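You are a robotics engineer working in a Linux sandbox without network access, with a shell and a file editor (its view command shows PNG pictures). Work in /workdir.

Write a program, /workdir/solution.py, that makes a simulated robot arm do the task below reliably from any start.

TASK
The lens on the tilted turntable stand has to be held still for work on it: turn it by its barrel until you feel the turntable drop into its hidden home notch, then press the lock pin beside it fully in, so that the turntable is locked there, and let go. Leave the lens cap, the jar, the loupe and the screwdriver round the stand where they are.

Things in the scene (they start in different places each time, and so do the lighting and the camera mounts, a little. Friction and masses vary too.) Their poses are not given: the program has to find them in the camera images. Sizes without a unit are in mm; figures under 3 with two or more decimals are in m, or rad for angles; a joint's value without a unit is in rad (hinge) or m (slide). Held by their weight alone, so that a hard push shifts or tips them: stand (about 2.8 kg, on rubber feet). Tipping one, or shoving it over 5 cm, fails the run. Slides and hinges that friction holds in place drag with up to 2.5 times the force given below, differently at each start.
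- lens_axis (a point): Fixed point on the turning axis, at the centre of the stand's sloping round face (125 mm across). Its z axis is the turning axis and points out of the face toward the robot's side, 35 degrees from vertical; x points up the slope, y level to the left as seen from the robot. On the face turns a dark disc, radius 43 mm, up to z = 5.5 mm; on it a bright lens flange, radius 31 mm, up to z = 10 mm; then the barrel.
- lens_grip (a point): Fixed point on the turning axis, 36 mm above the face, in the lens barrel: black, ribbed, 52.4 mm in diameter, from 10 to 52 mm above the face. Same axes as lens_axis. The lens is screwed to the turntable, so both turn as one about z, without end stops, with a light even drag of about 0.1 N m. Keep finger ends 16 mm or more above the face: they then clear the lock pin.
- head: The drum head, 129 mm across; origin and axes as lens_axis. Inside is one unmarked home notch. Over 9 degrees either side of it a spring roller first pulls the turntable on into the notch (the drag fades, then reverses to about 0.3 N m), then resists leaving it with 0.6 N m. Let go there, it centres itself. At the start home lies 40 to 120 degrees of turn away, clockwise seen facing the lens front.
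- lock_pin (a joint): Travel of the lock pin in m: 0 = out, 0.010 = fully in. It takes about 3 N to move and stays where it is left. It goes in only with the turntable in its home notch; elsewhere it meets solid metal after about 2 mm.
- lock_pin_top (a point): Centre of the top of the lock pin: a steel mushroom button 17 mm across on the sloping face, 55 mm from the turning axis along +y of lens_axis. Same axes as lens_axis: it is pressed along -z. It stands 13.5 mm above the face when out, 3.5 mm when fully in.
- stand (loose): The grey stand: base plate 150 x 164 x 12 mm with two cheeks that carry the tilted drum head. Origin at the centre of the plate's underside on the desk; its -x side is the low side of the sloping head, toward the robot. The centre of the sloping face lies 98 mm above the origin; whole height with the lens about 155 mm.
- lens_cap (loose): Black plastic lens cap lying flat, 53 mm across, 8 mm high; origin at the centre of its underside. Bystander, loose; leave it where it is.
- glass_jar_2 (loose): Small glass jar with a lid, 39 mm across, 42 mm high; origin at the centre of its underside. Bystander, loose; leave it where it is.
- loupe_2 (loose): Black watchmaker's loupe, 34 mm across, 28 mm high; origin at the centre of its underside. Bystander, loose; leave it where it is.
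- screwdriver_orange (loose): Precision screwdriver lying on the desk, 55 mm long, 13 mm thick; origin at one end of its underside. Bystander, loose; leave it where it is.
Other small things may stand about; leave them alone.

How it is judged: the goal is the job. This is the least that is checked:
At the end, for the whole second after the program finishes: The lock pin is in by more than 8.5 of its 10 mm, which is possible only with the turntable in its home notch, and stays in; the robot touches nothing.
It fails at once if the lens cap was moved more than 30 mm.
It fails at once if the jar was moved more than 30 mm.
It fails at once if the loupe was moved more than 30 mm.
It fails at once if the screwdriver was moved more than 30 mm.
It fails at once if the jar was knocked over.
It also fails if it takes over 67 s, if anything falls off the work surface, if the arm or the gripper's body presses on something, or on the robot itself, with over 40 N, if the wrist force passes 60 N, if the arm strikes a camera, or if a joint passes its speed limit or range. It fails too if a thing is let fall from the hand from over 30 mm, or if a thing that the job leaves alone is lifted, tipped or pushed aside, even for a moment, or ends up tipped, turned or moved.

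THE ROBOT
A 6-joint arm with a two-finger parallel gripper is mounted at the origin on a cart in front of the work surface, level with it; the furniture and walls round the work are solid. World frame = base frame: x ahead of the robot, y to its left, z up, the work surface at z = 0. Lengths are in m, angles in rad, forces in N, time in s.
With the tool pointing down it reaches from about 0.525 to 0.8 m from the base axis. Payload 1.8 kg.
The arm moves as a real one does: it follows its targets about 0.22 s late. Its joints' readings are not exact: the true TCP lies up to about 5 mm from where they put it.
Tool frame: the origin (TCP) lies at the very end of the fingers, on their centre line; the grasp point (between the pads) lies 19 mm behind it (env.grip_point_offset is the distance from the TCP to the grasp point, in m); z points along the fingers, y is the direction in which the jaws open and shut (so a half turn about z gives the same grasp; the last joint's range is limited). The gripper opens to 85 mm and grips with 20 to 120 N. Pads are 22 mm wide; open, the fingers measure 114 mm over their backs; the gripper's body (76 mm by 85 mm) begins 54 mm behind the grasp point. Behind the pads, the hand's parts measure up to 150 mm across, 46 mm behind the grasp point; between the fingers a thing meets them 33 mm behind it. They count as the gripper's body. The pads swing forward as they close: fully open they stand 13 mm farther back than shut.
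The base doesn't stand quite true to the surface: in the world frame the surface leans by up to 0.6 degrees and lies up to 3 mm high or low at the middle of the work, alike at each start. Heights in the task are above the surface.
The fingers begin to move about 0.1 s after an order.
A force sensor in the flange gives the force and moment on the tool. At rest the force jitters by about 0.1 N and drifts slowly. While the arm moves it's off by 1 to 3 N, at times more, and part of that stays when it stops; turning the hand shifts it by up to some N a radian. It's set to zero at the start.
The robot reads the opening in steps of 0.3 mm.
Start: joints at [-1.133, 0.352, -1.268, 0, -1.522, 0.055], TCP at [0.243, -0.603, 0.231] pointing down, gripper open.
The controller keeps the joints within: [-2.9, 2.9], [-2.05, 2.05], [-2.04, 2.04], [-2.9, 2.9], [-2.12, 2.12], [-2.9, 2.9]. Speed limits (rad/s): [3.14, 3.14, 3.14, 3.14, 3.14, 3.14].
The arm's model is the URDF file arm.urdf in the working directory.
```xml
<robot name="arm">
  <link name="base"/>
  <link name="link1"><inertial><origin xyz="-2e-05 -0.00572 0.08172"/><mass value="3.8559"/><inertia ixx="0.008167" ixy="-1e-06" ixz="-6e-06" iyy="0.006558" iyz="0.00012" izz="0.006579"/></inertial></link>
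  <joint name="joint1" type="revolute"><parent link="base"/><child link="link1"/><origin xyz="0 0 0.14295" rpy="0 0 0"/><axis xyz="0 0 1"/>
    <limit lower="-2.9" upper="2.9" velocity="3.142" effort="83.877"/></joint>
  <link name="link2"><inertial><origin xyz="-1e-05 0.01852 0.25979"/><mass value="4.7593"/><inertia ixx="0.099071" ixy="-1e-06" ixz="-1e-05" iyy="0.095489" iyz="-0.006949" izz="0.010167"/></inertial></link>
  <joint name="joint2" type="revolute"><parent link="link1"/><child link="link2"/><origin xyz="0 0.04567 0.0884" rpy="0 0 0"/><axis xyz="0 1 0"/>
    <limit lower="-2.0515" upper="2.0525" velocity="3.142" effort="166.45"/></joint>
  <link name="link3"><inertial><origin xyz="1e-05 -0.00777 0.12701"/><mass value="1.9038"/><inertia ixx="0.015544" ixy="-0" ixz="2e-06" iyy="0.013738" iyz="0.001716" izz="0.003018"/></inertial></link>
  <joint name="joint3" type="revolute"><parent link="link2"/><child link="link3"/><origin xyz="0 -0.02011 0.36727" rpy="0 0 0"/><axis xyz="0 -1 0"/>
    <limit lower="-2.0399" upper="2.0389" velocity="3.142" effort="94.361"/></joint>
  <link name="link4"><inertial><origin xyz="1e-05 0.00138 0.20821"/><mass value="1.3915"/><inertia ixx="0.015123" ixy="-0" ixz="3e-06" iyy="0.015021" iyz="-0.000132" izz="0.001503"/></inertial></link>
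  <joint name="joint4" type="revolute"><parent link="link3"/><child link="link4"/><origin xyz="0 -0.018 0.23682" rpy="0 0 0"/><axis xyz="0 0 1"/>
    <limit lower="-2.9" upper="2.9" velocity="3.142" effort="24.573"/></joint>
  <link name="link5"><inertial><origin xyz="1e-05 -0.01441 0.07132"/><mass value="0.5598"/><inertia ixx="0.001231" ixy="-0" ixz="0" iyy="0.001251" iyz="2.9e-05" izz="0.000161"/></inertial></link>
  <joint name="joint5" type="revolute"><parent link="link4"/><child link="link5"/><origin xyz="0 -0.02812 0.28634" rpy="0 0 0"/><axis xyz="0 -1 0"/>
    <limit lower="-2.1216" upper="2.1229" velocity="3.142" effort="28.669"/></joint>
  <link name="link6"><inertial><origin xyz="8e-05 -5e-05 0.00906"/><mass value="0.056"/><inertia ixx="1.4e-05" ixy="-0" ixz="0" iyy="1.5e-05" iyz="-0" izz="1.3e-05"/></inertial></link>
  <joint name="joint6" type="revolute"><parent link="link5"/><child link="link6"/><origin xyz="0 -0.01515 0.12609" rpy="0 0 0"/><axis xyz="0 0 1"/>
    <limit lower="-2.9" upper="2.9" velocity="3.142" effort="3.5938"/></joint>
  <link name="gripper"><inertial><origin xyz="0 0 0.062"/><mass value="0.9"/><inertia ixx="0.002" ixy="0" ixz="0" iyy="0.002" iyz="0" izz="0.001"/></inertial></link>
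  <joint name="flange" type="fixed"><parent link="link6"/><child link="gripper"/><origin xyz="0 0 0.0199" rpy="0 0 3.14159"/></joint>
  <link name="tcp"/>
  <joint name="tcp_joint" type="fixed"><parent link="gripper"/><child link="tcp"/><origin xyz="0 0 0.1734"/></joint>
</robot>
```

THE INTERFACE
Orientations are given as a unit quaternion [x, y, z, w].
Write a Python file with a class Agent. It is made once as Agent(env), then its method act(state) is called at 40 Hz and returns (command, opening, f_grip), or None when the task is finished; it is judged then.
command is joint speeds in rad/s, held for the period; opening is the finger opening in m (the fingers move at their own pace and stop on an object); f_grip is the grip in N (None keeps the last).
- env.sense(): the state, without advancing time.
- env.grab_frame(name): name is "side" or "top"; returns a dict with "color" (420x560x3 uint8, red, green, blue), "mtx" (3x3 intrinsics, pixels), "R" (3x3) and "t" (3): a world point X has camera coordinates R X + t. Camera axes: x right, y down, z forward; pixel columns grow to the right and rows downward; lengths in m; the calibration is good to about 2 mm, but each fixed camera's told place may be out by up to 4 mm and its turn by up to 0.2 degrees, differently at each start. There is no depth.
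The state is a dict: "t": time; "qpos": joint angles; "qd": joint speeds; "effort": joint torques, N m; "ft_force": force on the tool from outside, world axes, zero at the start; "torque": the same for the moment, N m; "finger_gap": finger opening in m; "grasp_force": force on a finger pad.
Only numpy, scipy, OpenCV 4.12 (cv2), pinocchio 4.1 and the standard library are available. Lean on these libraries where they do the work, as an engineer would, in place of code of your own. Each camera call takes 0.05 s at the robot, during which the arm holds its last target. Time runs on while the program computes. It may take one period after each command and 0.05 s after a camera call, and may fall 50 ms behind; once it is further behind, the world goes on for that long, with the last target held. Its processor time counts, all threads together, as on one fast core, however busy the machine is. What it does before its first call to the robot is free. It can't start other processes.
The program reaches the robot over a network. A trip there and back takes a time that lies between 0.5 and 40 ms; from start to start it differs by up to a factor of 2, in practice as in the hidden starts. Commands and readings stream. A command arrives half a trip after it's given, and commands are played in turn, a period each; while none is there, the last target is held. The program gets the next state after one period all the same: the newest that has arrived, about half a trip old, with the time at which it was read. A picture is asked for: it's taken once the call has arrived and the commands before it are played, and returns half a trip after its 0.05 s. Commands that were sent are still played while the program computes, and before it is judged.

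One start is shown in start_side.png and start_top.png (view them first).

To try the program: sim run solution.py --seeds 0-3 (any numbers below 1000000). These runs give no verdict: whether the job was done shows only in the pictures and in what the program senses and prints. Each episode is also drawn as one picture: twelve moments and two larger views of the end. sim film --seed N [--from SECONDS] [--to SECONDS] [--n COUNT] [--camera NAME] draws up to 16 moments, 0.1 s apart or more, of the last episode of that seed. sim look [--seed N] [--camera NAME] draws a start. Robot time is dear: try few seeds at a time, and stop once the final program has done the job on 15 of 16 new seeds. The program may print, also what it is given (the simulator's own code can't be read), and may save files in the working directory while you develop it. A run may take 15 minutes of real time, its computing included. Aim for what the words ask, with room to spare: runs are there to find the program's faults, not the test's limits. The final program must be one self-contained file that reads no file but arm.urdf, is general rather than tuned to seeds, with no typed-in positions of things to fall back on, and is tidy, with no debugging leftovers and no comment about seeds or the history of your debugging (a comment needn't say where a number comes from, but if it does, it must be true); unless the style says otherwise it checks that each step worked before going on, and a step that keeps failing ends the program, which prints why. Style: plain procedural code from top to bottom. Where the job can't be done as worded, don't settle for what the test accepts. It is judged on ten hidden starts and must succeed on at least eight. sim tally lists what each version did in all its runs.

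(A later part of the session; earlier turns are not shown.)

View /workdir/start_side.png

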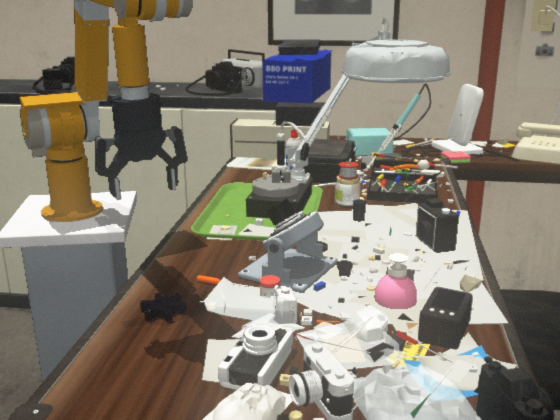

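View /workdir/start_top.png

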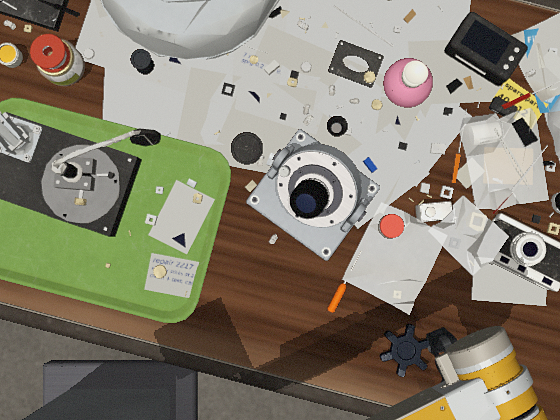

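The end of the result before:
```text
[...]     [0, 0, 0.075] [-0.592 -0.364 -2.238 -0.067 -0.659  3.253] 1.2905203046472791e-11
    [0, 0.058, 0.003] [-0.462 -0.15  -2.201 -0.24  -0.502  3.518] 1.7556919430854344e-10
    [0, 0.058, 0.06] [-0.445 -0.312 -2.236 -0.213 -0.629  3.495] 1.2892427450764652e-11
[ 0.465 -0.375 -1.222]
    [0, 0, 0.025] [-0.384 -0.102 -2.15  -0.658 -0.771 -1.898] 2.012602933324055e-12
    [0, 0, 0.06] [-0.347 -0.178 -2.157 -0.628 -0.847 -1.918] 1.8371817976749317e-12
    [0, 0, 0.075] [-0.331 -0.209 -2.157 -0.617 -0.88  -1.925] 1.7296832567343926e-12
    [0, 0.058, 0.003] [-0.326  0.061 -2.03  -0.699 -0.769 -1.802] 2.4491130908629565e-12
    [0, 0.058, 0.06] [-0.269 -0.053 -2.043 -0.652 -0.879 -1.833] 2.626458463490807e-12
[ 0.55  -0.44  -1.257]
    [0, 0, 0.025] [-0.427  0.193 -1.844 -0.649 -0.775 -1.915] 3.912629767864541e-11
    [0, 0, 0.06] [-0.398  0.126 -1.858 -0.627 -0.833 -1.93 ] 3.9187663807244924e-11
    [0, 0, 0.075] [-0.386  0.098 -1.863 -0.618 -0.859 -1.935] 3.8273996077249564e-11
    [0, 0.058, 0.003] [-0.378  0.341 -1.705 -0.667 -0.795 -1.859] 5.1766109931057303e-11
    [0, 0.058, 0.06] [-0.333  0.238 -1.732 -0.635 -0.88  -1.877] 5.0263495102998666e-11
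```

```bash
cd /workdir; cat > solution.py <<'E'
"""Turn the lens on the tilted stand into its home notch, then press the lock pin in.

The top camera gives the stand's pose, and touch refines it. Positions on the
stand are in the lens frame: z out of the face, x up the slope, y toward the pin.
The steps are generators that yield one command per control period.
"""
from pathlib import Path
from types import SimpleNamespace

import cv2
import numpy as np
import pinocchio as pin
from scipy.ndimage import map_coordinates
from scipy.optimize import least_squares

DEG = np.pi / 180
DT = 1 / 40

# The stand
TILT = 35 * DEG
FACE_HEIGHT = 0.098
BARREL_WIDTH = 0.0524
BARREL_MIDDLE = 0.031
PIN_IN_HEIGHT = 0.0035

# The robot
JOINT_LIMITS = np.array([2.9, 2.05, 2.04, 2.9, 2.12, 2.9])
JOINT_MARGIN = 0.05
MAX_JOINT_SPEED = 1.5
OPEN = 0.085
GRIP_FORCE = 40.0
FORCE_LIMIT = 30.0

# The job
GRIP_HEIGHT = 0.042
CLEAR_HEIGHT = 0.092
STROKE = 76 * DEG
LEANS = np.arange(0, 26, 2) * DEG
PRESS_Y = 0.058
FACE_TOUCH_X = 0.023
PRESS_FORCE = 14.0


class StepFailed(Exception):
    """A step did not work; the message says why."""


# ---------------------------------------------------------------- seeing

def rotation(axis, angle):
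    return pin.utils.rotate(axis, float(angle))


def lens_frame(stand):
    """The lens frame in the world, for a stand at (x, y, yaw)."""
    x, y, yaw = stand
    return pin.SE3(rotation("z", yaw) @ rotation("y", -TILT), np.array([x, y, FACE_HEIGHT]))


def project(frame, points):
    pixels = (points @ frame["R"].T + frame["t"]) @ frame["mtx"].T
    return pixels[:, :2] / pixels[:, 2:]


def back_project(frame, pixel, height):
    eye = -frame["R"].T @ frame["t"]
    ray = frame["R"].T @ np.linalg.solve(frame["mtx"], [*pixel, 1.0])
    return eye + ray * (height - eye[2]) / ray[2]


def stand_outline():
    """Points on the edges that show from above, in the stand's frame.

    Each has an outward normal and a contrast: +1 if it is brighter outside,
    -1 if it is darker outside, 0 if it may be either.
    """
    arcs = [  # radius, height above the face, from and to in degrees, points, contrast
        (0.0625, 0.0, -60, 60, 16, -1),      # face, high side
        (0.0625, 0.0, 120, 240, 12, 0),      # face, low side
        (0.043, 0.0055, -100, 100, 24, 1),   # dark disc
        (0.031, 0.010, -80, 80, 16, -1),     # bright flange
        (0.025, 0.051, 100, 260, 14, 1),     # front rim of the barrel
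    ]
    plate_edges = [((-0.075, -0.075), (-0.075, 0.075), (-1, 0), 24)]  # ends, normal, points
    for side in (-1, 1):
        plate_edges += [
            ((-0.07, 0.082 * side), (-0.03, 0.082 * side), (0, side), 8),
            ((0.03, 0.082 * side), (0.07, 0.082 * side), (0, side), 8),
            ((0.075, 0.05 * side), (0.075, 0.077 * side), (1, 0), 6),
        ]
    lens = lens_frame((0, 0, 0))
    rows = []
    for radius, height, start, stop, count, contrast in arcs:
        for angle in np.linspace(start, stop, count) * DEG:
            normal = np.array([np.cos(angle), np.sin(angle), 0])
            point = lens.act(radius * normal + [0, 0, height])
            rows.append([*point, *lens.rotation @ normal, contrast])
    for start, stop, normal, count in plate_edges:
        rows += [[*point, 0.011, *normal, 0, 0] for point in np.linspace(start, stop, count)]
    rows = np.array(rows)
    return rows[:, :3], rows[:, 3:6], rows[:, 6:]


def outline_pixels(frame, outline, stand):
    """Where the outline falls in the picture, and its normals there."""
    points, normals, _ = outline
    turn = rotation("z", stand[2])
    world = points @ turn.T + [stand[0], stand[1], 0]
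    pixels = project(frame, world)
    outward = project(frame, world + 0.001 * normals @ turn.T) - pixels
    return pixels, outward / np.linalg.norm(outward, axis=1, keepdims=True)


def nearest_edges(frame, gray, outline, stand, offsets):
    """The strongest edge along each outline normal: its pixel and its strength."""
    pixels, outward = outline_pixels(frame, outline, stand)

    def brightness(shift):
        samples = pixels[:, None] + (offsets + shift)[:, None] * outward[:, None]
        return map_coordinates(gray, [samples[..., 1], samples[..., 0]], order=1, mode="nearest")

    step, contrast = brightness(0.7) - brightness(-0.7), outline[2]
    strength = np.where(contrast == 0, abs(step), contrast * step)
    return pixels + offsets[strength.argmax(1), None] * outward, strength.max(1)


def fit_stand(frame):
    """The stand's (x, y, yaw), and the share of its outline that lies on edges."""
    gray = cv2.cvtColor(frame["color"], cv2.COLOR_RGB2GRAY).astype(np.float32)
    gray = cv2.GaussianBlur(gray, (0, 0), 0.7)
    outline = stand_outline()

    # Try each of the darkest barrel-sized blobs as the barrel, at every yaw facing the robot.
    blobs = cv2.GaussianBlur(gray, (0, 0), 18) - cv2.GaussianBlur(gray, (0, 0), 11)
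    rows, columns = np.nonzero(blobs == cv2.dilate(blobs, np.ones((21, 21))))
    guesses = []
    for i in np.argsort(-blobs[rows, columns])[:12]:
        x, y, _ = back_project(frame, (columns[i], rows[i]), FACE_HEIGHT + BARREL_MIDDLE * np.cos(TILT))
        overhang = BARREL_MIDDLE * np.sin(TILT)
        for yaw in np.arctan2(y, x) + np.arange(-90, 91, 5) * DEG:
            guesses.append([x + overhang * np.cos(yaw), y + overhang * np.sin(yaw), yaw])
    scores = [nearest_edges(frame, gray, outline, guess, np.arange(-3.0, 4))[1].clip(0, 40).mean()
              for guess in guesses]
    stand = guesses[np.argmax(scores)]

    def misfit(stand, edges):
        pixels, outward = outline_pixels(frame, outline, stand)
        return ((pixels - edges) * outward).sum(1)

    for reach in (5, 4, 3, 2, 2):
        edges, strength = nearest_edges(frame, gray, outline, stand, np.linspace(-reach, reach, 41))
        seen = strength > 8
        stand = least_squares(lambda pose: misfit(pose, edges) * seen, stand,
                              loss="cauchy", f_scale=0.5, x_scale=[1, 1, 15]).x
    return stand, np.mean(seen & (abs(misfit(stand, edges)) < 1))


def find_lens(robot):
    for _ in range(3):
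        stand, matched = fit_stand(robot.env.grab_frame("top"))
        if matched > 0.55:
            print(f"stand at {stand[:2].round(4)} m, yaw {stand[2] / DEG:.1f} deg, {matched:.0%} of outline seen")
            return lens_frame(stand)
    raise StepFailed("the stand was not found in the top picture")


# ---------------------------------------------------------------- moving

def tool_pose(robot, q):
    pin.framesForwardKinematics(robot.model, robot.data, q)
    return robot.data.oMf[robot.tcp].copy()


def solve_joints(robot, pose, q, margin=0.0):
    """The joint angles near q that put the TCP at pose, or None if it is out of reach."""
    for _ in range(40):
        error = pin.log6(tool_pose(robot, q).actInv(pose)).vector
        if np.linalg.norm(error) < 1e-6:
            return q if np.all(abs(q) < JOINT_LIMITS - margin) else None
        jacobian = pin.computeFrameJacobian(robot.model, robot.data, q, robot.tcp)
        step = np.linalg.lstsq(jacobian, error, rcond=None)[0]
        q = q + step / max(1, abs(step).max() / 0.3)
    return None


def joints_for(robot, pose):
    q = solve_joints(robot, pose, robot.target)
    if q is None:
        raise StepFailed("a pose is out of the arm's reach")
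    return q


def command(robot, q):
    """One period of moving the joint targets toward q."""
    speed = (q - robot.target) / DT
    speed /= max(1, abs(speed).max() / MAX_JOINT_SPEED)
    robot.target = robot.target + speed * DT
    yield speed, robot.opening, GRIP_FORCE


def wait(robot, seconds):
    for _ in range(round(seconds / DT)):
        yield from command(robot, robot.target)


def ease(seconds):
    """Fractions from 0 to 1 with a smooth start and stop, one per period."""
    return (1 - np.cos(np.linspace(0, np.pi, max(round(seconds / DT), 8) + 1)[1:])) / 2


def wrench(robot):
    return np.r_[robot.state["ft_force"], robot.state["torque"]] - robot.tare


def tare(robot):
    """Let the arm come to rest, then zero the force sensor."""
    yield from wait(robot, 0.5)
    readings = []
    for _ in range(8):
        yield from wait(robot, DT)
        readings.append(wrench(robot))
    robot.tare = robot.tare + np.mean(readings, axis=0)


def check_force(robot):
    if np.linalg.norm(wrench(robot)[:3]) > FORCE_LIMIT:
        raise StepFailed("the hand met an unexpected force")


def move_joints(robot, pose, speed=0.6):
    start, goal = robot.target, joints_for(robot, pose)
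    for s in ease(0.3 + abs(goal - start).max() / speed):
        check_force(robot)
        yield from command(robot, start + s * (goal - start))


def move_straight(robot, pose, speed=0.06):
    start = tool_pose(robot, robot.target)
    for s in ease(0.2 + np.linalg.norm(pose.translation - start.translation) / speed):
        check_force(robot)
        yield from command(robot, joints_for(robot, pin.SE3.Interpolate(start, pose, s)))


# ---------------------------------------------------------------- planning

def grip_pose(robot, lens, lean, turn, height=GRIP_HEIGHT):
    """The hand astride the barrel, leaning about its jaw axis and turned about the lens axis."""
    hand = rotation("z", turn) @ rotation("y", lean) @ rotation("x", np.pi)
    return lens * pin.SE3(hand, np.array([0, 0, height]) + robot.env.grip_point_offset * hand[:, 2])


def press_pose(lens, lean, x, height):
    """The shut fingers beside the barrel, their narrow side toward it, leaning up the slope."""
    hand = rotation("y", lean) @ rotation("z", np.pi / 2) @ rotation("x", np.pi)
    return lens * pin.SE3(hand, np.array([x, PRESS_Y, height]))


def reachable(robot, poses):
    q = robot.target
    for pose in poses:
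        q = solve_joints(robot, pose, q, JOINT_MARGIN)
        if q is None:
            return False
    return True


def plan_stroke(robot, lens):
    """The least lean at which a whole stroke is in reach, and the turn at which it starts.

    With the hand in line with the lens the elbow may have to fold past its limit;
    leaning the hand away from the base opens it.
    """
    for lean in LEANS:
        for middle in np.array([0, 10, -10, 20, -20, 30, -30, 40, -40]) * DEG:
            turns = middle + np.array([-0.5, 0, 0.5]) * STROKE
            if reachable(robot, (grip_pose(robot, lens, lean, turn, height)
                                 for height in (CLEAR_HEIGHT, GRIP_HEIGHT) for turn in turns)):
                return lean, turns[-1]
    raise StepFailed("the barrel is out of the arm's reach")


def plan_press(robot, lens):
    """The least lean at which the lock pin is in reach."""
    for lean in LEANS:
        if reachable(robot, (press_pose(lens, lean, -0.005, height) for height in (0.075, 0.0))):
            return lean
    raise StepFailed("the lock pin is out of the arm's reach")

E
cat > logger.py <<'E'

_Base = Agent
class Agent(_Base):
    def act(self, state):
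        import pickle
        out = super().act(state)
        if not hasattr(self, "log"): self.log = []
        import types
        g = self.steps; names = []
        while isinstance(g, types.GeneratorType):
            names.append(g.gi_code.co_name); g = g.gi_yieldfrom
        self.log.append(dict(state, target=self.robot.target.copy(), opening=self.robot.opening, tare=self.robot.tare.copy(), ph="/".join(names[1:])))
        if out is None:
            tag = "%d" % abs(self.robot.lens0.translation[0] * 1e4) if hasattr(self.robot, "lens0") else "%d" % (abs(self.log[0]["effort"][1]) * 1e4)
            pickle.dump((self.log, getattr(self.robot, "dbg", None)), open(f"/workdir/data/log{tag}.pkl", "wb")); print("log", tag)
        return out
E
cat > exp1_tail.py <<'E'
def swing(robot,lens,lean,a,b,speed):
    for s in ease(abs(b-a)/speed):
        check_force(robot)
        yield from command(robot, joints_for(robot, grip_pose(robot,lens,lean,a+s*(b-a))))
def feel(robot,lens,lean,turn):
    yield from tare(robot)
    jaw=grip_pose(robot,lens,lean,turn).rotation[:,1]
    while True:
        robot.opening-=0.012*DT
        yield from wait(robot,DT)
        f=wrench(robot)[:3]@jaw; gap=robot.state['finger_gap']
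        if abs(f)>1.5 or gap<BARREL_WIDTH+.0003 or robot.opening<.045: break
    here=tool_pose(robot,robot.state['qpos']).translation
    off=np.sign(f)*max(0,gap-BARREL_WIDTH)/2
    print('feel',robot.state['t'],f,gap,off,(here-grip_pose(robot,lens,lean,turn).translation)@jaw)
    robot.opening=min(OPEN,gap+.008)
    yield from wait(robot,.3)
    return jaw,off
def stroke(robot,lens,lean,a):
    yield from tare(robot)
    while robot.opening>.046:
        robot.opening-=0.015*DT
        yield from wait(robot,DT)
    robot.opening=0.0
    yield from wait(robot,.5)
    shift=np.zeros(3); turn=a; v=0
    while turn>a-STROKE:
        check_force(robot)
        v=min(v+60*DEG*DT,15*DEG); turn-=v*DT
        f=wrench(robot)[:3]; n=np.linalg.norm(f)
        shift+=f/n*max(0,n-2)*0.0002*DT
        p=grip_pose(robot,lens,lean,turn); p.translation=p.translation+shift
        yield from command(robot,joints_for(robot,p))
    yield from wait(robot,.5)
    print('shift',shift)
    robot.opening=.066
    yield from wait(robot,.6)
def touch(robot,lens,lean,x,h):
    yield from tare(robot)
    while h>-.012:
        f=wrench(robot)[:3]@lens.rotation[:,2]
        if f>PRESS_FORCE: break
        h-=(0.006 if f<3 else .003)*DT
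        yield from command(robot,joints_for(robot,press_pose(lens,lean,x,h)))
    yield from wait(robot,.5)
    print('touch',h,lens.actInv(tool_pose(robot,robot.state['qpos']).translation),wrench(robot))
def job(robot):
  try:
    lens=find_lens(robot); robot.lens0=lens.copy()
    lean,a=plan_stroke(robot,lens); pl=plan_press(robot,lens); b=a-STROKE
    print(lean/DEG,a/DEG,pl/DEG)
    robot.dbg=dict(lean=lean,a=a,pl=pl,lens=lens.homogeneous)
    p=grip_pose(robot,lens,lean,b,CLEAR_HEIGHT); up=p.copy(); up.translation=up.translation+[0,0,.05]
    yield from wait(robot,.5)
    yield from move_joints(robot,up)
    yield from move_straight(robot,p,.1)
    yield from move_straight(robot,grip_pose(robot,lens,lean,b))
    j1,o1=yield from feel(robot,lens,lean,b)
    robot.opening=OPEN
    yield from swing(robot,lens,lean,b,a,45*DEG)
    j2,o2=yield from feel(robot,lens,lean,a)
    d=np.linalg.solve([j1,j2,lens.rotation[:,2]],[o1,o2,0]); print('d',d)
    lens.translation=lens.translation+d; robot.dbg['lens']=lens.homogeneous
    yield from move_straight(robot,grip_pose(robot,lens,lean,a))
    yield from stroke(robot,lens,lean,a)
    yield from swing(robot,lens,lean,b,a,45*DEG)
    yield from stroke(robot,lens,lean,a)
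    yield from move_straight(robot,grip_pose(robot,lens,lean,b,CLEAR_HEIGHT))
    robot.opening=0
    yield from move_joints(robot,press_pose(lens,pl,FACE_TOUCH_X,.075),1.0)
    yield from move_straight(robot,press_pose(lens,pl,FACE_TOUCH_X,.014))
    yield from touch(robot,lens,pl,FACE_TOUCH_X,.014)
    yield from move_straight(robot,press_pose(lens,pl,FACE_TOUCH_X,.025))
    yield from move_straight(robot,press_pose(lens,pl,-.003,.025))
    yield from touch(robot,lens,pl,-.003,.025)
    yield from move_straight(robot,press_pose(lens,pl,0,.075))
  except StepFailed as e: print('FAILED',e,robot.state['t'])
class Agent:
    def __init__(self, env):
        model = pin.buildModelFromUrdf("arm.urdf")
        self.robot = SimpleNamespace(env=env, model=model, data=model.createData(), tcp=model.getFrameId("tcp"),
                                     state=None, target=None, opening=OPEN, tare=np.zeros(6))
        self.steps = job(self.robot)
    def act(self, state):
        self.robot.state = state
        if self.robot.target is None: self.robot.target = np.array(state["qpos"])
        return next(self.steps, None)
E
cat solution.py exp1_tail.py logger.py > exp1.py
cat > t3.py <<'E'
from exp1 import *
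import pickle,time
np.set_printoptions(precision=3,suppress=True)
env=SimpleNamespace(grip_point_offset=.0187); r=Agent(env).robot; q0=r.target=np.array([-1.133, 0.352, -1.268, 0, -1.522, 0.055])
S=[]
for k in range(8):
    t=time.time(); s,m=fit_stand(pickle.load(open(f'data/f{k}.pkl','rb'))['top']); print(s,m,time.time()-t); S.append(s)
for s in S+[np.array([x,y,a*DEG]) for x,y in((.46,-.37),(.56,-.45),(.46,-.45),(.56,-.37)) for a in (-30,-52,-75)]:
    t=time.time(); L=lens_frame(s); lean,a=plan_stroke(r,L); pl=plan_press(r,L); t=time.time()-t
    up=grip_pose(r,L,lean,a-STROKE,CLEAR_HEIGHT); up.translation=up.translation+[0,0,.05]; q=joints_for(r,up)
    qa=joints_for(r,grip_pose(r,L,lean,a-STROKE,CLEAR_HEIGHT)); qb=joints_for(r,press_pose(L,pl,.023,.075))
    print(s,round(lean/DEG),round(a/DEG),round(pl/DEG),round(t,2),q,qb,round(min(tool_pose(r,q0+u*(q-q0)).translation[2] for u in np.linspace(0,1,30)),3),round(min(L.actInv(tool_pose(r,qa+u*(qb-qa)).translation)[2] for u in np.linspace(0,1,30)),3))
E
python3 t3.py
```

```text
[ 0.521 -0.405 -1.195] 0.8933333333333333 0.10367465019226074
[ 0.492 -0.396 -1.089] 0.9066666666666666 0.10297799110412598
[ 0.487 -0.401 -1.142] 0.7933333333333333 0.09783506393432617
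[ 0.469 -0.412 -0.849] 0.8933333333333333 0.09330439567565918
[ 0.547 -0.399 -1.078] 0.7466666666666667 0.09648513793945312
[ 0.539 -0.424 -0.678] 0.8666666666666667 0.10108637809753418
[ 0.541 -0.382 -1.161] 0.7466666666666667 0.0959315299987793
[ 0.517 -0.426 -0.888] 0.84 0.09105825424194336
[ 0.521 -0.405 -1.195] 2 48 0 0.01 [-0.375 -0.077 -1.925 -0.508 -0.928  1.537] [-0.313  0.096 -1.838 -0.608 -0.887 -0.373] 0.208 0.073
[ 0.492 -0.396 -1.089] 12 58 4 0.01 [-0.494 -0.128 -1.903 -0.204 -0.996  0.968] [-0.355 -0.009 -1.912 -0.466 -0.875 -0.601] 0.206 0.073
[ 0.487 -0.401 -1.142] 10 68 4 0.01 [-0.463 -0.118 -1.907 -0.296 -1.009  0.926] [-0.358  0.009 -1.895 -0.485 -0.895 -0.546] 0.206 0.073
[ 0.469 -0.412 -0.849] 16 38 12 0.01 [-0.709 -0.167 -1.91   0.139 -0.995  0.698] [-0.493 -0.049 -1.888 -0.17  -0.931 -1.139] 0.206 0.073
[ 0.547 -0.399 -1.078] 0 38 0 0.0 [-0.366 -0.068 -1.926 -0.515 -0.865  1.631] [-0.308  0.097 -1.834 -0.571 -0.831 -0.491] 0.208 0.073
[ 0.539 -0.424 -0.678] 2 28 4 0.0 [-0.602 -0.118 -1.927 -0.024 -0.745  0.919] [-0.477 -0.    -1.879 -0.154 -0.737 -1.283] 0.208 0.073
[ 0.541 -0.382 -1.161] 2 38 0 0.0 [-0.328 -0.069 -1.918 -0.514 -0.926  1.727] [-0.266  0.109 -1.824 -0.611 -0.894 -0.362] 0.208 0.073
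[ 0.517 -0.426 -0.888] 6 38 4 0.01 [-0.568 -0.123 -1.923 -0.133 -0.822  1.028] [-0.436  0.011 -1.881 -0.325 -0.781 -0.941] 0.207 0.073
[ 0.46  -0.37  -0.524] 20 18 20 0.01 [-0.86  -0.175 -1.915  0.459 -1.142  0.446] [-0.517 -0.092 -1.887 -0.002 -1.085 -1.563] 0.207 0.071
[ 0.46  -0.37  -0.908] 22 48 16 0.02 [-0.647 -0.183 -1.905  0.114 -1.118  0.661] [-0.428 -0.064 -1.887 -0.176 -1.029 -1.022] 0.206 0.073
[ 0.46  -0.37  -1.309] 12 78 4 0.01 [-0.385 -0.137 -1.92  -0.356 -1.14   1.005] [-0.295 -0.01  -1.919 -0.547 -0.999 -0.31 ] 0.206 0.073
[ 0.56  -0.45  -0.524] 0 38 0 0.0 [-0.675 -0.031 -1.84   0.13  -0.732  0.442] [-0.555  0.02  -1.868  0.03  -0.643 -1.621] 0.208 0.073
[ 0.56  -0.45  -0.908] 0 38 0 0.0 [-0.508 -0.018 -1.865 -0.334 -0.75   1.245] [-0.424  0.112 -1.807 -0.42  -0.712 -0.838] 0.208 0.073
[ 0.56  -0.45  -1.309] 0 38 0 0.0 [-0.382  0.12  -1.74  -0.589 -0.972  1.852] [-0.35   0.294 -1.612 -0.615 -0.951 -0.319] 0.208 0.073
[ 0.46  -0.45  -0.524] 8 18 10 0.01 [-0.889 -0.138 -1.901  0.369 -0.944  0.458] [-0.664 -0.086 -1.912  0.077 -0.885 -1.747] 0.207 0.072
[ 0.46  -0.45  -0.908] 12 38 8 0.01 [-0.727 -0.152 -1.913  0.062 -0.922  0.778] [-0.54  -0.041 -1.903 -0.219 -0.848 -1.094] 0.207 0.073
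[ 0.46  -0.45  -1.309] 6 58 0 0.01 [-0.509 -0.1   -1.918 -0.41  -0.969  1.277] [-0.416  0.055 -1.881 -0.612 -0.891 -0.361] 0.207 0.073
[ 0.56  -0.37  -0.524] 6 38 6 0.01 [-0.576 -0.115 -1.895  0.122 -0.841  0.534] [-0.415 -0.033 -1.894 -0.075 -0.779 -1.423] 0.207 0.073
[ 0.56  -0.37  -0.908] 4 58 0 0.0 [-0.386 -0.099 -1.92  -0.323 -0.853  0.984] [-0.284  0.026 -1.904 -0.507 -0.762 -0.656] 0.207 0.073
[ 0.56  -0.37  -1.309] 0 38 0 0.0 [-0.242  0.043 -1.824 -0.621 -1.043  1.987] [-0.222  0.226 -1.695 -0.643 -1.01  -0.192] 0.208 0.073
```

```bash
cd /workdir; sim run exp1.py --seeds 3; ls pics data
```

```text
seed 3: ran (47.77 s, 0.07 s of it while the program computed)
  peaks (forces smoothed over 0.04 s; joint_speed as a share of its limit): {'wrist_N': 18.79, 'joint_speed': 0.42}
  printed:
    stand at [ 0.4686 -0.4121] m, yaw -48.6 deg, 89% of outline seen
    16.0 38.0 12.0
    feel 6.5917 -1.5611671736995345 0.060074999999999996 -0.003837499999999997 0.0021545306446407887
    feel 11.7417 -1.5439741276455032 0.056871 -0.002235499999999998 0.0009039400158579911
    d [0.00359572 0.00174788 0.00074625]
    shift [-0.00024028  0.00133515 -0.00120845]
    shift [-0.00013522  0.00110205 -0.0005911 ]
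    touch -0.0020500000000000314 [0.02743179 0.05299096 0.00184853] [-10.01205458   9.10242712  13.19131273   0.7834823    1.16593799
      -0.21455254]
    touch 0.01209999999999993 [0.00123524 0.05319665 0.01534269] [-9.57528173  8.63338836 11.88015614  0.72188662  1.0057368  -0.14273055]
    log 4685
seed 3 drawn, picture: /workdir/pics/film_9_3.png
1 run
data:
f0.pkl
f1.pkl
f2.pkl
f3.pkl
f4.pkl
f5.pkl
f6.pkl
f7.pkl
log4685.pkl
poses.npy

pics:
film_9_3.png
```

View /workdir/pics/film_9_3.png

```bash
cd /workdir; cat > plot.py <<'E'
import cv2,numpy as np,pickle,sys,pinocchio as pin
m=pin.buildModelFromUrdf('arm.urdf'); d=m.createData(); T=m.getFrameId('tcp')
def fk(q): pin.framesForwardKinematics(m,d,q); return d.oMf[T].copy()
C=[(0,0,220),(0,150,0),(220,0,0),(0,160,200),(180,0,180),(0,0,0)]
def plot(t,panels,fn,W=1700,H=230):
    ims=[]
    for name,Y in panels:
        Y=np.array(Y).reshape(len(t),-1); im=np.full((H,W,3),255,np.uint8); lo,hi=np.nanmin(Y),np.nanmax(Y); hi+=1e-9
        X=lambda x:60+(x-t[0])/(t[-1]-t[0])*(W-70); V=lambda y:H-18-(y-lo)/(hi-lo)*(H-30)
        st=10**np.floor(np.log10((hi-lo)/2)); st*=2 if (hi-lo)/st>10 else 1
        for y in np.arange(np.ceil(lo/st)*st,hi,st):
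            cv2.line(im,(60,int(V(y))),(W,int(V(y))),(220,)*3); cv2.putText(im,f'{y:.3g}' if abs(y)>1e-9 else '0',(2,int(V(y))+4),0,.4,(0,0,0))
        for x in np.arange(np.ceil(t[0]),t[-1],1):
            cv2.line(im,(int(X(x)),0),(int(X(x)),H-15),(230,)*3); cv2.putText(im,f'{x:.0f}',(int(X(x))-6,H-3),0,.4,(0,0,0))
        for i in range(Y.shape[1]): cv2.polylines(im,[np.c_[X(t),V(Y[:,i])].astype(np.int32)],False,C[i],1,cv2.LINE_AA)
        cv2.putText(im,name,(70,14),0,.5,(0,0,0)); ims.append(im)
    cv2.imwrite(fn,np.vstack(ims))
def load(tag):
    log,dbg=pickle.load(open(f'data/log{tag}.pkl','rb'))
    return {k:np.array([l[k] for l in log]) for k in log[0]},dbg
E
cat > p1.py <<'E'
from plot import *
D,g=load(sys.argv[1]); L=pin.SE3(g['lens']); t=D['t']; R=L.rotation
W=np.c_[D['ft_force'],D['torque']]-D['tare']; F=W[:,:3]; M=W[:,3:]
P=[fk(q) for q in D['qpos']]; Pt=[fk(q) for q in D['target']]
fl=np.array([p.act(np.array([0,0,-.1734])) for p in P]); a=R[:,2]
Ma=(M+np.cross(fl-L.translation,F))@a; Mz=-np.array([p.rotation[:,2]@x for p,x in zip(P,M)])
turn=lambda P:np.degrees([np.arctan2((R.T@p.rotation[:,1])[0],-(R.T@p.rotation[:,1])[1]) for p in P])
s=(t>=float(sys.argv[2]))&(t<=float(sys.argv[3]))
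e=np.array([R.T@(p.translation-q.translation) for p,q in zip(P,Pt)])*1e3
plot(t[s],[(n,np.array(y)[s]) for n,y in [('F lens',F@R),('Maxis, Mtoolz, M.a',np.c_[Ma,Mz,M@a]),('turn meas, tgt',np.c_[turn(P),turn(Pt)]),('tcp err mm',e.clip(-8,8)),('q err',(D['qpos']-D['target']).clip(-.04,.04)),('gap, open, grasp',np.c_[D['finger_gap']*1e3,D['opening']*1e3,D['grasp_force']]),('M about grip',(M+np.cross(fl-L.act(np.array([0,0,.042])),F))@R)]],'/tmp/p.png')
E
python3 p1.py 4685 0 60
```

View /tmp/p.png

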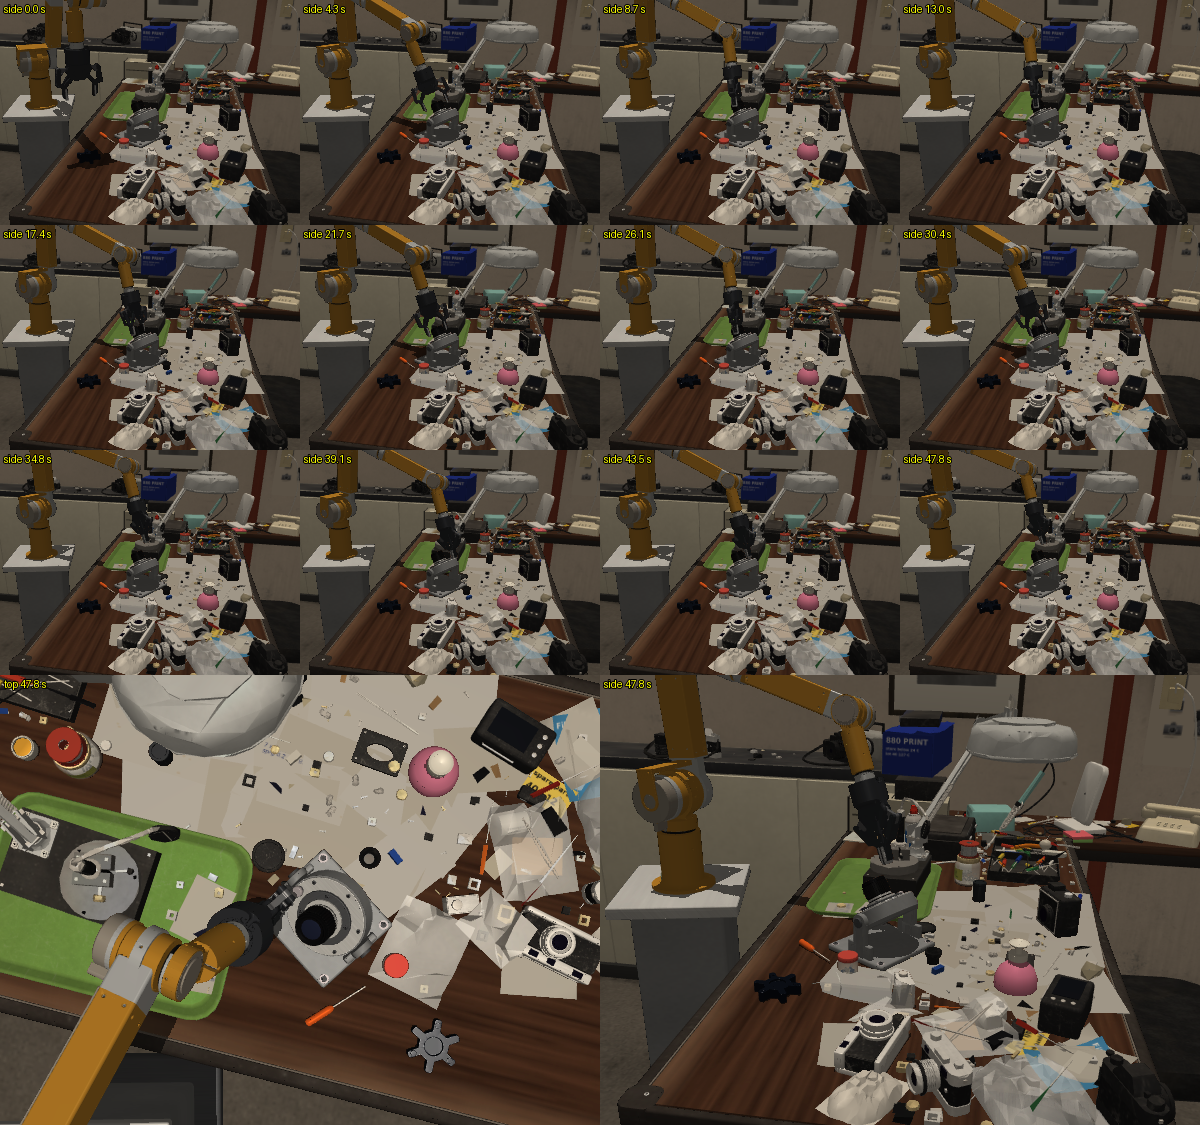

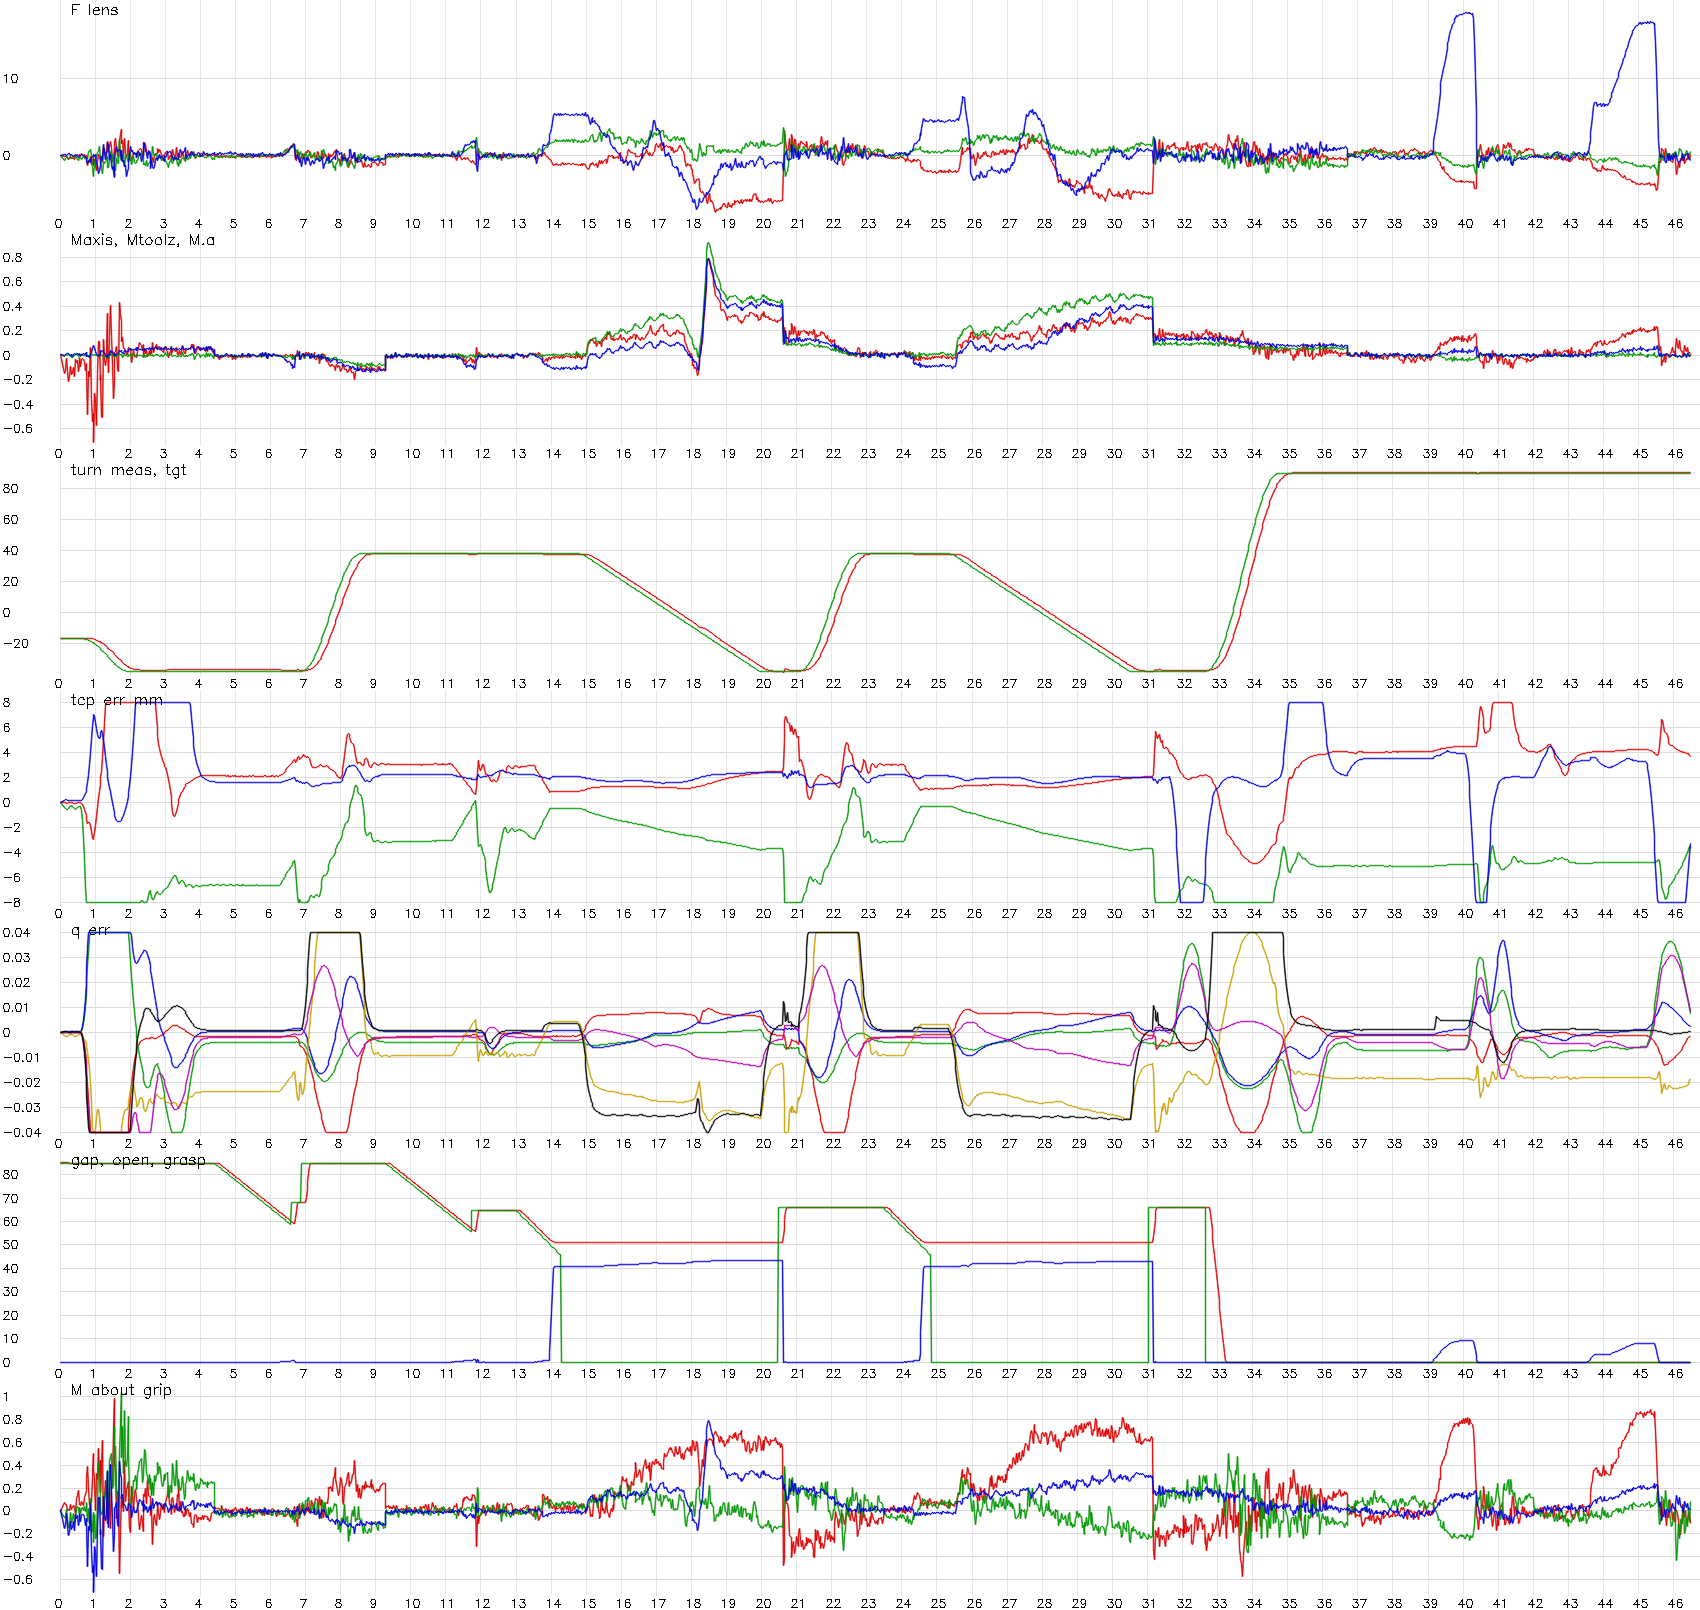

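```bash
cd /workdir; cat > p2.py <<'E'
from plot import *
np.set_printoptions(precision=4,suppress=True,linewidth=150)
D,g=load(sys.argv[1]); t=D['t']
G=np.array([pin.computeGeneralizedGravity(m,d,q).copy() for q in D['qpos']])
for tt in (0,.5,5,6,10,13.2,23.5,37,38.5,42.5,43.2):
    i=np.searchsorted(t,tt); print(tt,D['qpos'][i]-D['target'][i],G[i],D['effort'][i],D['finger_gap'][i])
for tt in (14.5,19,26): print(D['finger_gap'][np.searchsorted(t,tt)])
for i in range(*np.searchsorted(t,[6.1,6.8])): print(t[i],D['opening'][i],D['finger_gap'][i],D['grasp_force'][i],D['ft_force'][i]-D['tare'][i,:3],fk(D['qpos'][i]).translation)
E
python3 p2.py 4685; python3 p1.py 4685 13 22
```

View /tmp/p.png

```text
0 [0. 0. 0. 0. 0. 0.] [  0.     -26.4592  16.1981  -0.5651  -0.0049   0.    ] [ -0.5331 -25.9613  20.1708  -0.5543  -0.0074  -0.0047] 0.08543999999999999
0.5 [-0.0001 -0.      0.     -0.0011 -0.      0.    ] [  0.     -26.4592  16.1981  -0.5677  -0.0049   0.    ] [ -0.5166 -25.9883  20.4234  -0.5448  -0.0953   0.0201] 0.084906
5 [-0.002  -0.0041  0.0001 -0.0237 -0.0022  0.0007] [  0.     -15.5819  16.0735  -0.3538   0.8846   0.    ] [ -1.856  -10.2406  19.9365   0.2766   1.5755  -0.0873] 0.07903199999999999
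6 [-0.0019 -0.0041  0.0001 -0.0237 -0.0022  0.0007] [ -0.     -15.5817  16.0736  -0.3538   0.8846   0.    ] [ -1.9263 -10.2287  19.9491   0.218    1.5447  -0.0671] 0.067017
10 [-0.002  -0.0041  0.0001 -0.0095 -0.0023  0.0005] [ -0.     -16.5446  15.7229  -1.1421   0.5471  -0.    ] [  1.554  -22.0363  11.7337  -1.8981   1.2578  -0.0104] 0.07743
13.2 [-0.0007 -0.0042  0.     -0.0092 -0.0021  0.0007] [ -0.     -16.6884  15.7282  -1.1461   0.5425  -0.    ] [ -1.7048 -11.2005  19.5278  -1.9104  -0.1174   0.141 ] 0.06354599999999999
23.5 [-0.0021 -0.0041  0.0002 -0.0092 -0.0023  0.0007] [  0.     -16.6914  15.7282  -1.1462   0.5422  -0.    ] [  1.5755 -22.1639  11.7913  -1.8906   1.1895  -0.1373] 0.065949
37 [-0.0015 -0.007  -0.0008 -0.0186 -0.0041  0.0009] [ -0.     -18.625   16.0727  -0.8784   0.8162  -0.    ] [ -1.7059 -12.9116  19.8968  -1.5706   1.4511  -0.0848] 0.0
38.5 [-0.0015 -0.0074 -0.001  -0.0187 -0.0044  0.0008] [  0.     -19.1391  15.9969  -0.8711   0.8162  -0.    ] [ -1.7265 -13.3464  19.8844  -1.5245   1.494   -0.0395] 0.0
42.5 [-0.0008 -0.0102 -0.0019 -0.0188 -0.0045  0.0009] [ -0.     -16.6036  15.9833  -0.8858   0.809   -0.    ] [  0.1824 -11.0336  14.628   -1.5913   1.5195   0.0335] -0.0
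43.2 [-0.0012 -0.0075 -0.0015 -0.0185 -0.0045  0.0011] [ -0.     -16.9143  15.9252  -0.8805   0.8043  -0.    ] [ -1.6549 -11.4253  19.7854  -1.5219   1.4923  -0.0829] -0.0
0.051264
0.051264
0.051264
6.1167 0.06430000000000037 0.065949 0.0 [-0.1415  0.0098 -0.0349] [ 0.4552 -0.4021  0.1178]
6.1417 0.06400000000000038 0.06568199999999999 0.0 [ 0.0421  0.0423 -0.1934] [ 0.4552 -0.4021  0.1178]
6.1667 0.06370000000000038 0.065148 0.0 [-0.0484  0.2792 -0.0336] [ 0.4552 -0.4021  0.1178]
6.1917 0.06340000000000039 0.064881 0.0 [0.1545 0.2107 0.104 ] [ 0.4552 -0.4021  0.1178]
6.2167 0.06310000000000039 0.06461399999999999 0.0 [-0.2648  0.0206  0.1097] [ 0.4552 -0.4021  0.1178]
6.2417 0.0628000000000004 0.064347 0.0 [-0.1187  0.0179  0.1228] [ 0.4552 -0.4021  0.1178]
6.2667 0.0625000000000004 0.06408 0.0 [-0.0361  0.1453 -0.0944] [ 0.4552 -0.4021  0.1178]
6.2917 0.0622000000000004 0.063813 0.09368840139359236 [-0.0024  0.2162  0.2413] [ 0.4553 -0.4021  0.1178]
6.3167 0.0619000000000004 0.06354599999999999 0.029014403116889298 [0.0875 0.2393 0.056 ] [ 0.4554 -0.402   0.1179]
6.3417 0.0616000000000004 0.063279 0.046952966367825866 [ 0.3186  0.0579 -0.0411] [ 0.4555 -0.402   0.1179]
6.3667 0.061300000000000396 0.062745 0.12596792075783014 [0.2843 0.2799 0.1544] [ 0.4556 -0.4019  0.118 ]
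6.3917 0.061000000000000394 0.062478 0.11447080643847585 [0.5105 0.3675 0.1086] [ 0.4558 -0.4019  0.1181]
6.4167 0.06070000000000039 0.062210999999999995 0.14926229137927294 [0.6976 0.2665 0.2584] [ 0.4559 -0.4019  0.1181]
6.4417 0.06040000000000039 0.061944 0.16401836648583412 [0.6731 0.1148 0.4298] [ 0.456  -0.4018  0.1182]
6.4667 0.06010000000000039 0.061676999999999996 0.21814366802573204 [0.7671 0.1351 0.7565] [ 0.4561 -0.4018  0.1183]
6.4917 0.05980000000000039 0.06141 0.25542860850691795 [0.7889 0.077  0.8188] [ 0.4563 -0.4017  0.1184]
6.5167 0.059500000000000386 0.061142999999999996 0.3020720835775137 [0.4504 0.0464 0.9889] [ 0.4564 -0.4017  0.1184]
6.5417 0.059200000000000384 0.060876 0.35354440100491047 [0.6753 0.2739 1.1177] [ 0.4565 -0.4017  0.1185]
6.5667 0.05890000000000038 0.060342 0.4110123496502638 [0.7733 0.4513 1.5231] [ 0.4566 -0.4016  0.1186]
6.5917 0.068075 0.060074999999999996 0.47569312155246735 [0.9959 0.3558 1.6697] [ 0.4568 -0.4016  0.1186]
6.6167 0.068075 0.059808 0.5453315377235413 [1.0475 0.4783 1.777 ] [ 0.4569 -0.4016  0.1187]
6.6417 0.068075 0.059541 0.6236902065575123 [0.8631 0.5388 1.7204] [ 0.457  -0.4015  0.1188]
6.6667 0.068075 0.05927399999999999 0.7039368152618408 [1.1864 0.3568 1.9957] [ 0.4571 -0.4015  0.1188]
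6.6917 0.068075 0.059007 0.7924650236964226 [0.7883 0.4272 1.8195] [ 0.4573 -0.4015  0.1189]
6.7167 0.068075 0.06141 0.0 [ 0.3446  0.7514 -0.5817] [ 0.4567 -0.4018  0.1186]
6.7417 0.068075 0.064881 0.0 [ 0.0494  0.5624 -0.7396] [ 0.4559 -0.4027  0.1186]
6.7667 0.068075 0.067551 0.0 [0.7201 0.2491 0.364 ] [ 0.4553 -0.4036  0.1188]
6.7917 0.068075 0.06808499999999999 0.0 [ 0.1918 -0.5438 -0.2489] [ 0.4549 -0.404   0.1188]
```

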